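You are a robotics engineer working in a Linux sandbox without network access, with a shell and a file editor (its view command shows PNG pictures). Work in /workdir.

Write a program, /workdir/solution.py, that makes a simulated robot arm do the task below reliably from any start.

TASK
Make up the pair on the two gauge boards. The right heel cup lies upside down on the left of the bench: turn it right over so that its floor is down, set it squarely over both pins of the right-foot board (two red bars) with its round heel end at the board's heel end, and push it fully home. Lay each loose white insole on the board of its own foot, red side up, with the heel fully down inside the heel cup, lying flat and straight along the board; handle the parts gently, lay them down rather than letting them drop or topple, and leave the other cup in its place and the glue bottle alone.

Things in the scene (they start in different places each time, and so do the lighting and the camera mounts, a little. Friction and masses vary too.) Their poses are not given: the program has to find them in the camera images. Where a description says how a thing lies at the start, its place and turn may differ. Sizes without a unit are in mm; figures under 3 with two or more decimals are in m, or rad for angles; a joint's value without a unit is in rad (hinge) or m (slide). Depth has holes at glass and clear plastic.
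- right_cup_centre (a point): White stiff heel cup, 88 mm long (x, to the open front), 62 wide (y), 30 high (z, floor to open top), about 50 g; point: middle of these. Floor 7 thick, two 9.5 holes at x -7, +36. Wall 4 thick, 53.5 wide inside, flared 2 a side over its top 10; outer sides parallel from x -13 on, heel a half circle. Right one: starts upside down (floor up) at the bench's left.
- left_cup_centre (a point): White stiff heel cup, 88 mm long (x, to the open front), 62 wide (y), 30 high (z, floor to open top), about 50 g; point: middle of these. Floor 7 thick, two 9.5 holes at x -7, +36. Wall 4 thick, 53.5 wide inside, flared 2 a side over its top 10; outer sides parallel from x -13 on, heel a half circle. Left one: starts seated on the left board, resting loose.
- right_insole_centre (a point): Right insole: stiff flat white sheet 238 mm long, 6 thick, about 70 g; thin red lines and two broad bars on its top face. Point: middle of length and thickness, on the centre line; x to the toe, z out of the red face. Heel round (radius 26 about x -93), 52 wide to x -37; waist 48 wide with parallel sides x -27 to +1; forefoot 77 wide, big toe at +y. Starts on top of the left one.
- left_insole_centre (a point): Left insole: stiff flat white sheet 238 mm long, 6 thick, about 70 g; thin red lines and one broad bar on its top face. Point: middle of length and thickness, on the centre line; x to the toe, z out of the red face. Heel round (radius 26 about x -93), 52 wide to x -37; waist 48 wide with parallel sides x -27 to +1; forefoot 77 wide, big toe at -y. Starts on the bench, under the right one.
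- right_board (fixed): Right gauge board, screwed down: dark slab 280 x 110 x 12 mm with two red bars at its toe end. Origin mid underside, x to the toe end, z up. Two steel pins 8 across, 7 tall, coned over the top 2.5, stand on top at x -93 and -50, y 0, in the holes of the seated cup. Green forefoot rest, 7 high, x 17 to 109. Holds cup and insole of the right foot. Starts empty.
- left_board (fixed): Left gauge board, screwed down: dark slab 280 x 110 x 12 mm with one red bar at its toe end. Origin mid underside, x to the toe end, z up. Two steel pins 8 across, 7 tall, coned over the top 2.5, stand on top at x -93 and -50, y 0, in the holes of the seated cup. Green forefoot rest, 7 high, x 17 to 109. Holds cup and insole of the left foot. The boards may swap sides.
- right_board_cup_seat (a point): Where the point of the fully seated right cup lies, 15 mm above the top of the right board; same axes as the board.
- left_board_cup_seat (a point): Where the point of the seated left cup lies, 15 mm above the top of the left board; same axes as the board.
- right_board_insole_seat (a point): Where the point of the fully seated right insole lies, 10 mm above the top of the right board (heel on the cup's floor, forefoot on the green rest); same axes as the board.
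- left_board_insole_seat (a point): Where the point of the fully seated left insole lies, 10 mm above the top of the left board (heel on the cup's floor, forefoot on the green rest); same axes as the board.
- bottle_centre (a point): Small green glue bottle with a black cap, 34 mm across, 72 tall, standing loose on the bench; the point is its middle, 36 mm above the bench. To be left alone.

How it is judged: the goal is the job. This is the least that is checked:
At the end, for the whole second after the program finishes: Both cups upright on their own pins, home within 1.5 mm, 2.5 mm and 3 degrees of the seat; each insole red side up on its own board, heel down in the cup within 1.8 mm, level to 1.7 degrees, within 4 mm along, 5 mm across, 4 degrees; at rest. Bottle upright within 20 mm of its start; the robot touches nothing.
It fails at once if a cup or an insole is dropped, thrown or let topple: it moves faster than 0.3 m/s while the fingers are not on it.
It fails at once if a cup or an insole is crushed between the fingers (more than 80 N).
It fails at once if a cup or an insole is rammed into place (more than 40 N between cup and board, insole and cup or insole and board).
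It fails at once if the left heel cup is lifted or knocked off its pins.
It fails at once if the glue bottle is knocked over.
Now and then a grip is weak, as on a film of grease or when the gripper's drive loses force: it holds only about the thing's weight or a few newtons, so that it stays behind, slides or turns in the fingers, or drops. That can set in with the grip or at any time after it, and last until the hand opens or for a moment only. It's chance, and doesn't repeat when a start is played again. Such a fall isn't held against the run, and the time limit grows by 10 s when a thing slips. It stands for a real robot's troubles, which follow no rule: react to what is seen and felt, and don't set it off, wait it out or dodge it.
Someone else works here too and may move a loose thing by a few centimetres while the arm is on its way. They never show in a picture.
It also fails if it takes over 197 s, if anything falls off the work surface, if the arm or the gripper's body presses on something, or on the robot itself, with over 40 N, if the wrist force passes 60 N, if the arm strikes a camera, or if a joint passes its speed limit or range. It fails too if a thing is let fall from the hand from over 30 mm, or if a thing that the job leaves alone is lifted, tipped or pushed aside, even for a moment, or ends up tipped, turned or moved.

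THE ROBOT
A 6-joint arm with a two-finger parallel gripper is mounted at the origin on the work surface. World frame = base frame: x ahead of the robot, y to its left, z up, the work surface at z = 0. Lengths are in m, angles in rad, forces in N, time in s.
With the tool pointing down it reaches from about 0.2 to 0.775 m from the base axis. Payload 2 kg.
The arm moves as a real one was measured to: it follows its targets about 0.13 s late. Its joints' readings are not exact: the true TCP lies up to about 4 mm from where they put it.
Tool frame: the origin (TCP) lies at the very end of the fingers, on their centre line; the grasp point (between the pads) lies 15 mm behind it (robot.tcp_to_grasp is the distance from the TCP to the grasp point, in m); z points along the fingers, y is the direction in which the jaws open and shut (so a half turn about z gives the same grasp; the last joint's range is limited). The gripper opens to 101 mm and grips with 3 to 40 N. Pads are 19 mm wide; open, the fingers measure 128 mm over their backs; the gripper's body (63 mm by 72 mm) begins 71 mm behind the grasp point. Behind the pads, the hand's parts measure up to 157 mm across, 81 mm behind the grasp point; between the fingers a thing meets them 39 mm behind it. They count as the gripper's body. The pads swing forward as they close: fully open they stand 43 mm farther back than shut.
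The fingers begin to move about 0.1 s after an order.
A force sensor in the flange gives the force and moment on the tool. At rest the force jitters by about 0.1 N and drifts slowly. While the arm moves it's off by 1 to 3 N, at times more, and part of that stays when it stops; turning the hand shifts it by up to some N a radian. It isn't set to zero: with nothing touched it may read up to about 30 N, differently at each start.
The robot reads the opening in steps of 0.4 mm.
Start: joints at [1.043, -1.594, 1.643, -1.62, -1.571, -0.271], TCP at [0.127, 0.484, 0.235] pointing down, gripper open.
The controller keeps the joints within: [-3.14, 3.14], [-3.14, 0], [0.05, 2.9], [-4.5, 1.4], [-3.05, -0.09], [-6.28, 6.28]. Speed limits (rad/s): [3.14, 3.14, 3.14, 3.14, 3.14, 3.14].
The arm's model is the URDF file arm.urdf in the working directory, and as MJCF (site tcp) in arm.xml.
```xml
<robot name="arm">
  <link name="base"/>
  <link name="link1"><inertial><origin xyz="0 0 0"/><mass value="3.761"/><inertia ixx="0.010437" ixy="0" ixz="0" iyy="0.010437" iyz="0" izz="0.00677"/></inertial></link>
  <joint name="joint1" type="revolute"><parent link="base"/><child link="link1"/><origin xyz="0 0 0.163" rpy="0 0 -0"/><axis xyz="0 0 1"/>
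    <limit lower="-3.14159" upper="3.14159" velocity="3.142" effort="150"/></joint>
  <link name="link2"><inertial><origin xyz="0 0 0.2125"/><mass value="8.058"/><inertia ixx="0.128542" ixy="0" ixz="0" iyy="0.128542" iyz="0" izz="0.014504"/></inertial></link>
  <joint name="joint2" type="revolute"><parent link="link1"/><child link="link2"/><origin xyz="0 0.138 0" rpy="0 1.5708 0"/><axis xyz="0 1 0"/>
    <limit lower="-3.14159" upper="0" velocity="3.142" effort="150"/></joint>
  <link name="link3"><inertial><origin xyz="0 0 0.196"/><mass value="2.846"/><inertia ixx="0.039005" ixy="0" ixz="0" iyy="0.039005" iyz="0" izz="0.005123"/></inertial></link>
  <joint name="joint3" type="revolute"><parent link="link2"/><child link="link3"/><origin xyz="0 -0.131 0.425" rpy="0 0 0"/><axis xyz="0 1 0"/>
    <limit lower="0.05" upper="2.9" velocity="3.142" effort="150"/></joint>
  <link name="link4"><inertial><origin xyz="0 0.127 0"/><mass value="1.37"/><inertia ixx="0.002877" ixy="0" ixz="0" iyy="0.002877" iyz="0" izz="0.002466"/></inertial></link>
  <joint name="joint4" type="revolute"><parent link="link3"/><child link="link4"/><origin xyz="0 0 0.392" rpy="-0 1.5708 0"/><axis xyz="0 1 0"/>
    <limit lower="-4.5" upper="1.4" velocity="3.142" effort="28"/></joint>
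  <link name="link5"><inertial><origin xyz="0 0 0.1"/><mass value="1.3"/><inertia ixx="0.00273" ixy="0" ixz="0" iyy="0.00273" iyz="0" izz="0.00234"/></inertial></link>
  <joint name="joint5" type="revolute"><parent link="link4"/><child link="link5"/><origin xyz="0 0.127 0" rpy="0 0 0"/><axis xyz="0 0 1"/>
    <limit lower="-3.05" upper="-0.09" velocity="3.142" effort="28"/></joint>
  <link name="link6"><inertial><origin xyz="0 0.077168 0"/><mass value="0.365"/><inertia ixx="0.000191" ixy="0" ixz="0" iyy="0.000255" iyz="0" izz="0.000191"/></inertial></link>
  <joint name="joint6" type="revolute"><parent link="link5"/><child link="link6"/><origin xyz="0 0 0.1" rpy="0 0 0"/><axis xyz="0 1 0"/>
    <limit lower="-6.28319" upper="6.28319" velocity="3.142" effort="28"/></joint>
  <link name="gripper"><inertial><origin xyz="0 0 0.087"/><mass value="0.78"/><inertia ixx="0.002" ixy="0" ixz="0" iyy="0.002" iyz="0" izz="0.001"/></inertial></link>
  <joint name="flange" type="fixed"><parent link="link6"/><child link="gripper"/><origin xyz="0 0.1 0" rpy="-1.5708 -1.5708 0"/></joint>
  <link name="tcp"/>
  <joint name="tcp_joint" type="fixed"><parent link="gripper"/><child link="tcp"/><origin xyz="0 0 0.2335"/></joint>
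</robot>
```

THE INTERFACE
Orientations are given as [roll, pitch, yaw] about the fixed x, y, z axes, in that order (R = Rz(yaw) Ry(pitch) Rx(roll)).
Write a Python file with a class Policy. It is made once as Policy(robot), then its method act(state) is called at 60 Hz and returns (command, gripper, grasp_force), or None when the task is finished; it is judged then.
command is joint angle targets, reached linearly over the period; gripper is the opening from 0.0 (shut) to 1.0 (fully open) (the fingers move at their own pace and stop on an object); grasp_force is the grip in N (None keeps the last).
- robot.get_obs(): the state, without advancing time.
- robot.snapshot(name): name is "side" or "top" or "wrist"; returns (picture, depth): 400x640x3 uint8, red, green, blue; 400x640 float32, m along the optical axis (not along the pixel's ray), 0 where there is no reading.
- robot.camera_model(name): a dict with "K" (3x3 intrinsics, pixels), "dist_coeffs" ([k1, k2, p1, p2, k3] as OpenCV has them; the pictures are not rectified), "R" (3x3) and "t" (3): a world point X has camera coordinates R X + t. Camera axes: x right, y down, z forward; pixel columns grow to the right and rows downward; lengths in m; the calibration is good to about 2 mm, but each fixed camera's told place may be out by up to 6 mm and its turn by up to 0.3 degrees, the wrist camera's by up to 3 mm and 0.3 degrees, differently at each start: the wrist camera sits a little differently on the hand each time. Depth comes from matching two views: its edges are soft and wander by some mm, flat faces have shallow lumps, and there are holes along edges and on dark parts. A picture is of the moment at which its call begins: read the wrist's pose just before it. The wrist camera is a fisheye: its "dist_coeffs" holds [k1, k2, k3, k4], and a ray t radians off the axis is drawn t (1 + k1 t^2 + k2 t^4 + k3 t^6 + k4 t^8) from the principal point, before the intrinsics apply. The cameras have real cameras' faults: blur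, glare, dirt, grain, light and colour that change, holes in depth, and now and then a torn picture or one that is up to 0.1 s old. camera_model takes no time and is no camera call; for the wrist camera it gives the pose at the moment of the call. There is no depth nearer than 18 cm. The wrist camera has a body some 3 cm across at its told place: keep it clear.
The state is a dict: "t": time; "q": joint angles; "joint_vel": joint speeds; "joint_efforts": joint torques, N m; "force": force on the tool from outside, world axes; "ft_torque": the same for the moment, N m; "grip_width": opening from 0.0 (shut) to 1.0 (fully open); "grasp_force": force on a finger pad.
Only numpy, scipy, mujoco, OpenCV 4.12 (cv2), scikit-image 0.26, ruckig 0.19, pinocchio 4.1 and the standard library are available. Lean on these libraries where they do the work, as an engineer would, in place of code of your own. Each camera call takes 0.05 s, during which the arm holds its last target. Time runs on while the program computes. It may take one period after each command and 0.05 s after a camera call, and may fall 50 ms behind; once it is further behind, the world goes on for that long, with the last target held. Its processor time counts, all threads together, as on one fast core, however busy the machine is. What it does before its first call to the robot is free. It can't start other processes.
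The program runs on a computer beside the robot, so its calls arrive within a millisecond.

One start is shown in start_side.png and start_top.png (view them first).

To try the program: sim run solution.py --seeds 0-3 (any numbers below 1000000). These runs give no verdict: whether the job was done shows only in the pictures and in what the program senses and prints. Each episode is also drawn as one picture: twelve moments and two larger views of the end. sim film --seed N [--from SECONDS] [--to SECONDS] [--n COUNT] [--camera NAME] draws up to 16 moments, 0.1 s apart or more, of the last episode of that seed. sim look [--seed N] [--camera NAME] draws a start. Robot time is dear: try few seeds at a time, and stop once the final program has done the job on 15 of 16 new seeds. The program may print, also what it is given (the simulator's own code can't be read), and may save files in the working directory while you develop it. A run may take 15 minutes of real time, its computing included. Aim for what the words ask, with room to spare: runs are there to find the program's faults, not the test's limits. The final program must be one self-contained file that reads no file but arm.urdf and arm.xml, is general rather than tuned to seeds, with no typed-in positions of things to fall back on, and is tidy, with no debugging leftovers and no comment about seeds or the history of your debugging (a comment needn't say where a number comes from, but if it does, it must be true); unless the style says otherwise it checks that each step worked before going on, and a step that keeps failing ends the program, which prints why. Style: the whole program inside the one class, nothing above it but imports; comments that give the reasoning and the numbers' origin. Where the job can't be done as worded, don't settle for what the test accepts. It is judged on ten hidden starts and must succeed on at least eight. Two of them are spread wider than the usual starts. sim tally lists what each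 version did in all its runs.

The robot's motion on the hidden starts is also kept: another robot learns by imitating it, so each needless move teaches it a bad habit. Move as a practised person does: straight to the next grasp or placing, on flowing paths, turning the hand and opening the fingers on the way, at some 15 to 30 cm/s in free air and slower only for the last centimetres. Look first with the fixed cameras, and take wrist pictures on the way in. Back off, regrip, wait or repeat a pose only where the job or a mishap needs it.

View /workdir/start_side.png

View /workdir/start_top.png

```bash
cd /workdir; ls -la; cat arm.xml; sim --help; nproc; python -V
```

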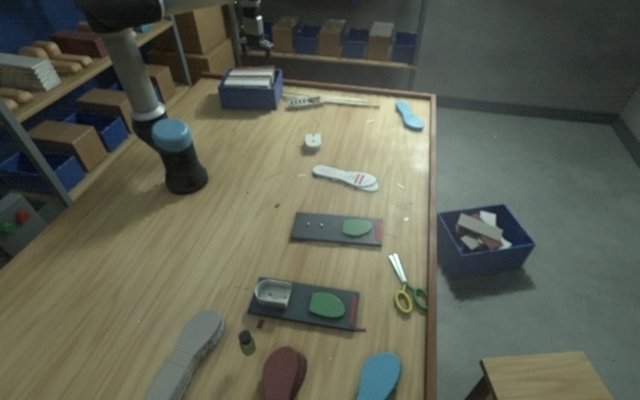

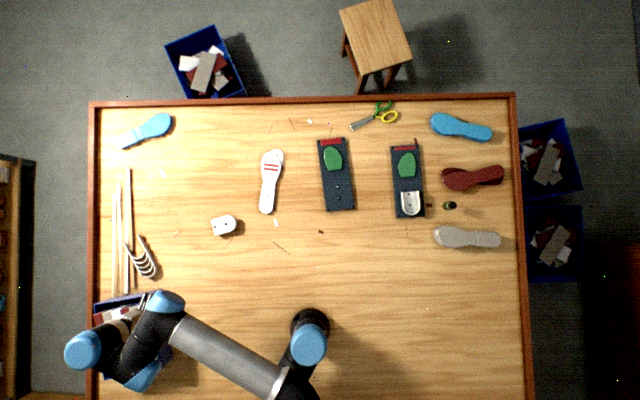

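```text
total 752
drwxr-xr-x  3 agent agent   4096 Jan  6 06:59 .
drwxr-xr-x 23 root  root    4096 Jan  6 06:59 ..
-rw-r--r--  1 agent agent   2854 Jan  1  1970 arm.urdf
-rw-r--r--  1 agent agent   1909 Jan  1  1970 arm.xml
drwxr-xr-x  2 agent agent   4096 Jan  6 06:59 pics
-rw-r--r--  1 agent agent 301209 Jan  1  1970 start_side.png
-rw-r--r--  1 agent agent 443295 Jan  1  1970 start_top.png
<mujoco model="arm">
  <compiler angle="radian" eulerseq="XYZ"/>
  <worldbody>
    <body name="link1" pos="0 0 0.163" euler="0 0 -0">
      <joint name="joint1" axis="0 0 1" range="-3.14159 3.14159" armature="2.91"/>
      <inertial pos="0 0 0" mass="3.761" fullinertia="0.010437 0.010437 0.00677 0 0 0"/>
      <body name="link2" pos="0 0.138 0" euler="0 1.5708 0">
        <joint name="joint2" axis="0 1 0" range="-3.14159 0" armature="2.91"/>
        <inertial pos="0 0 0.2125" mass="8.058" fullinertia="0.128542 0.128542 0.014504 0 0 0"/>
        <body name="link3" pos="0 -0.131 0.425" euler="0 0 0">
          <joint name="joint3" axis="0 1 0" range="0.05 2.9" armature="2.58"/>
          <inertial pos="0 0 0.196" mass="2.846" fullinertia="0.039005 0.039005 0.005123 0 0 0"/>
          <body name="link4" pos="0 0 0.392" euler="-0 1.5708 0">
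            <joint name="joint4" axis="0 1 0" range="-4.5 1.4" armature="0.302"/>
            <inertial pos="0 0.127 0" mass="1.37" fullinertia="0.002877 0.002877 0.002466 0 0 0"/>
            <body name="link5" pos="0 0.127 0" euler="0 0 0">
              <joint name="joint5" axis="0 0 1" range="-3.05 -0.09" armature="0.297"/>
              <inertial pos="0 0 0.1" mass="1.3" fullinertia="0.00273 0.00273 0.00234 0 0 0"/>
              <body name="link6" pos="0 0 0.1" euler="0 0 0">
                <joint name="joint6" axis="0 1 0" range="-6.28319 6.28319" armature="0.292"/>
                <inertial pos="0 0.077168 0" mass="0.365" fullinertia="0.000191 0.000255 0.000191 0 0 0"/>
                <body name="gripper" pos="0 0.1 0" euler="-1.5708 -1.5708 0">
                  <inertial pos="0 0 0.087" mass="0.78" diaginertia="0.002 0.002 0.001"/>
                  <site name="tcp" pos="0 0 0.2335"/>
                </body>
              </body>
            </body>
          </body>
        </body>
      </body>
    </body>
  </worldbody>
</mujoco>usage: sim [-h] {run,look,film,tally} ...

positional arguments:
  {run,look,film,tally}

options:
  -h, --help            show this help message and exit
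4
Python 3.13.15
```

```bash
cd /workdir; sim run --help; sim look --help; sim film --help; sim tally --help; ls pics; cat arm.urdf | head -5; for s in 0 1 2 3; do sim look --seed $s; done; sim look --seed 0 --camera wrist; ls pics
```

```text
usage: sim run [-h] [--seeds SEEDS] [--film] program

positional arguments:
  program

options:
  -h, --help     show this help message and exit
  --seeds SEEDS
  --film
usage: sim look [-h] [--seed SEED] [--camera CAMERA]

options:
  -h, --help       show this help message and exit
  --seed SEED
  --camera CAMERA
usage: sim film [-h] [--seed SEED] [--from START] [--to STOP] [--n N]
                [--camera CAMERA]

options:
  -h, --help       show this help message and exit
  --seed SEED
  --from START
  --to STOP
  --n N
  --camera CAMERA
usage: sim tally [-h] [program]

positional arguments:
  program

options:
  -h, --help  show this help message and exit
<robot name="arm">
  <link name="base"/>
  <link name="link1"><inertial><origin xyz="0 0 0"/><mass value="3.761"/><inertia ixx="0.010437" ixy="0" ixz="0" iyy="0.010437" iyz="0" izz="0.00677"/></inertial></link>
  <joint name="joint1" type="revolute"><parent link="base"/><child link="link1"/><origin xyz="0 0 0.163" rpy="0 0 -0"/><axis xyz="0 0 1"/>
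    <limit lower="-3.14159" upper="3.14159" velocity="3.142" effort="150"/></joint>
picture: /workdir/pics/look_1.png
picture: /workdir/pics/look_2.png
picture: /workdir/pics/look_3.png
picture: /workdir/pics/look_4.png
picture: /workdir/pics/look_5.png
look_1.png
look_2.png
look_3.png
look_4.png
look_5.png
```

View /workdir/pics/look_1.png

View /workdir/pics/look_2.png

View /workdir/pics/look_5.png

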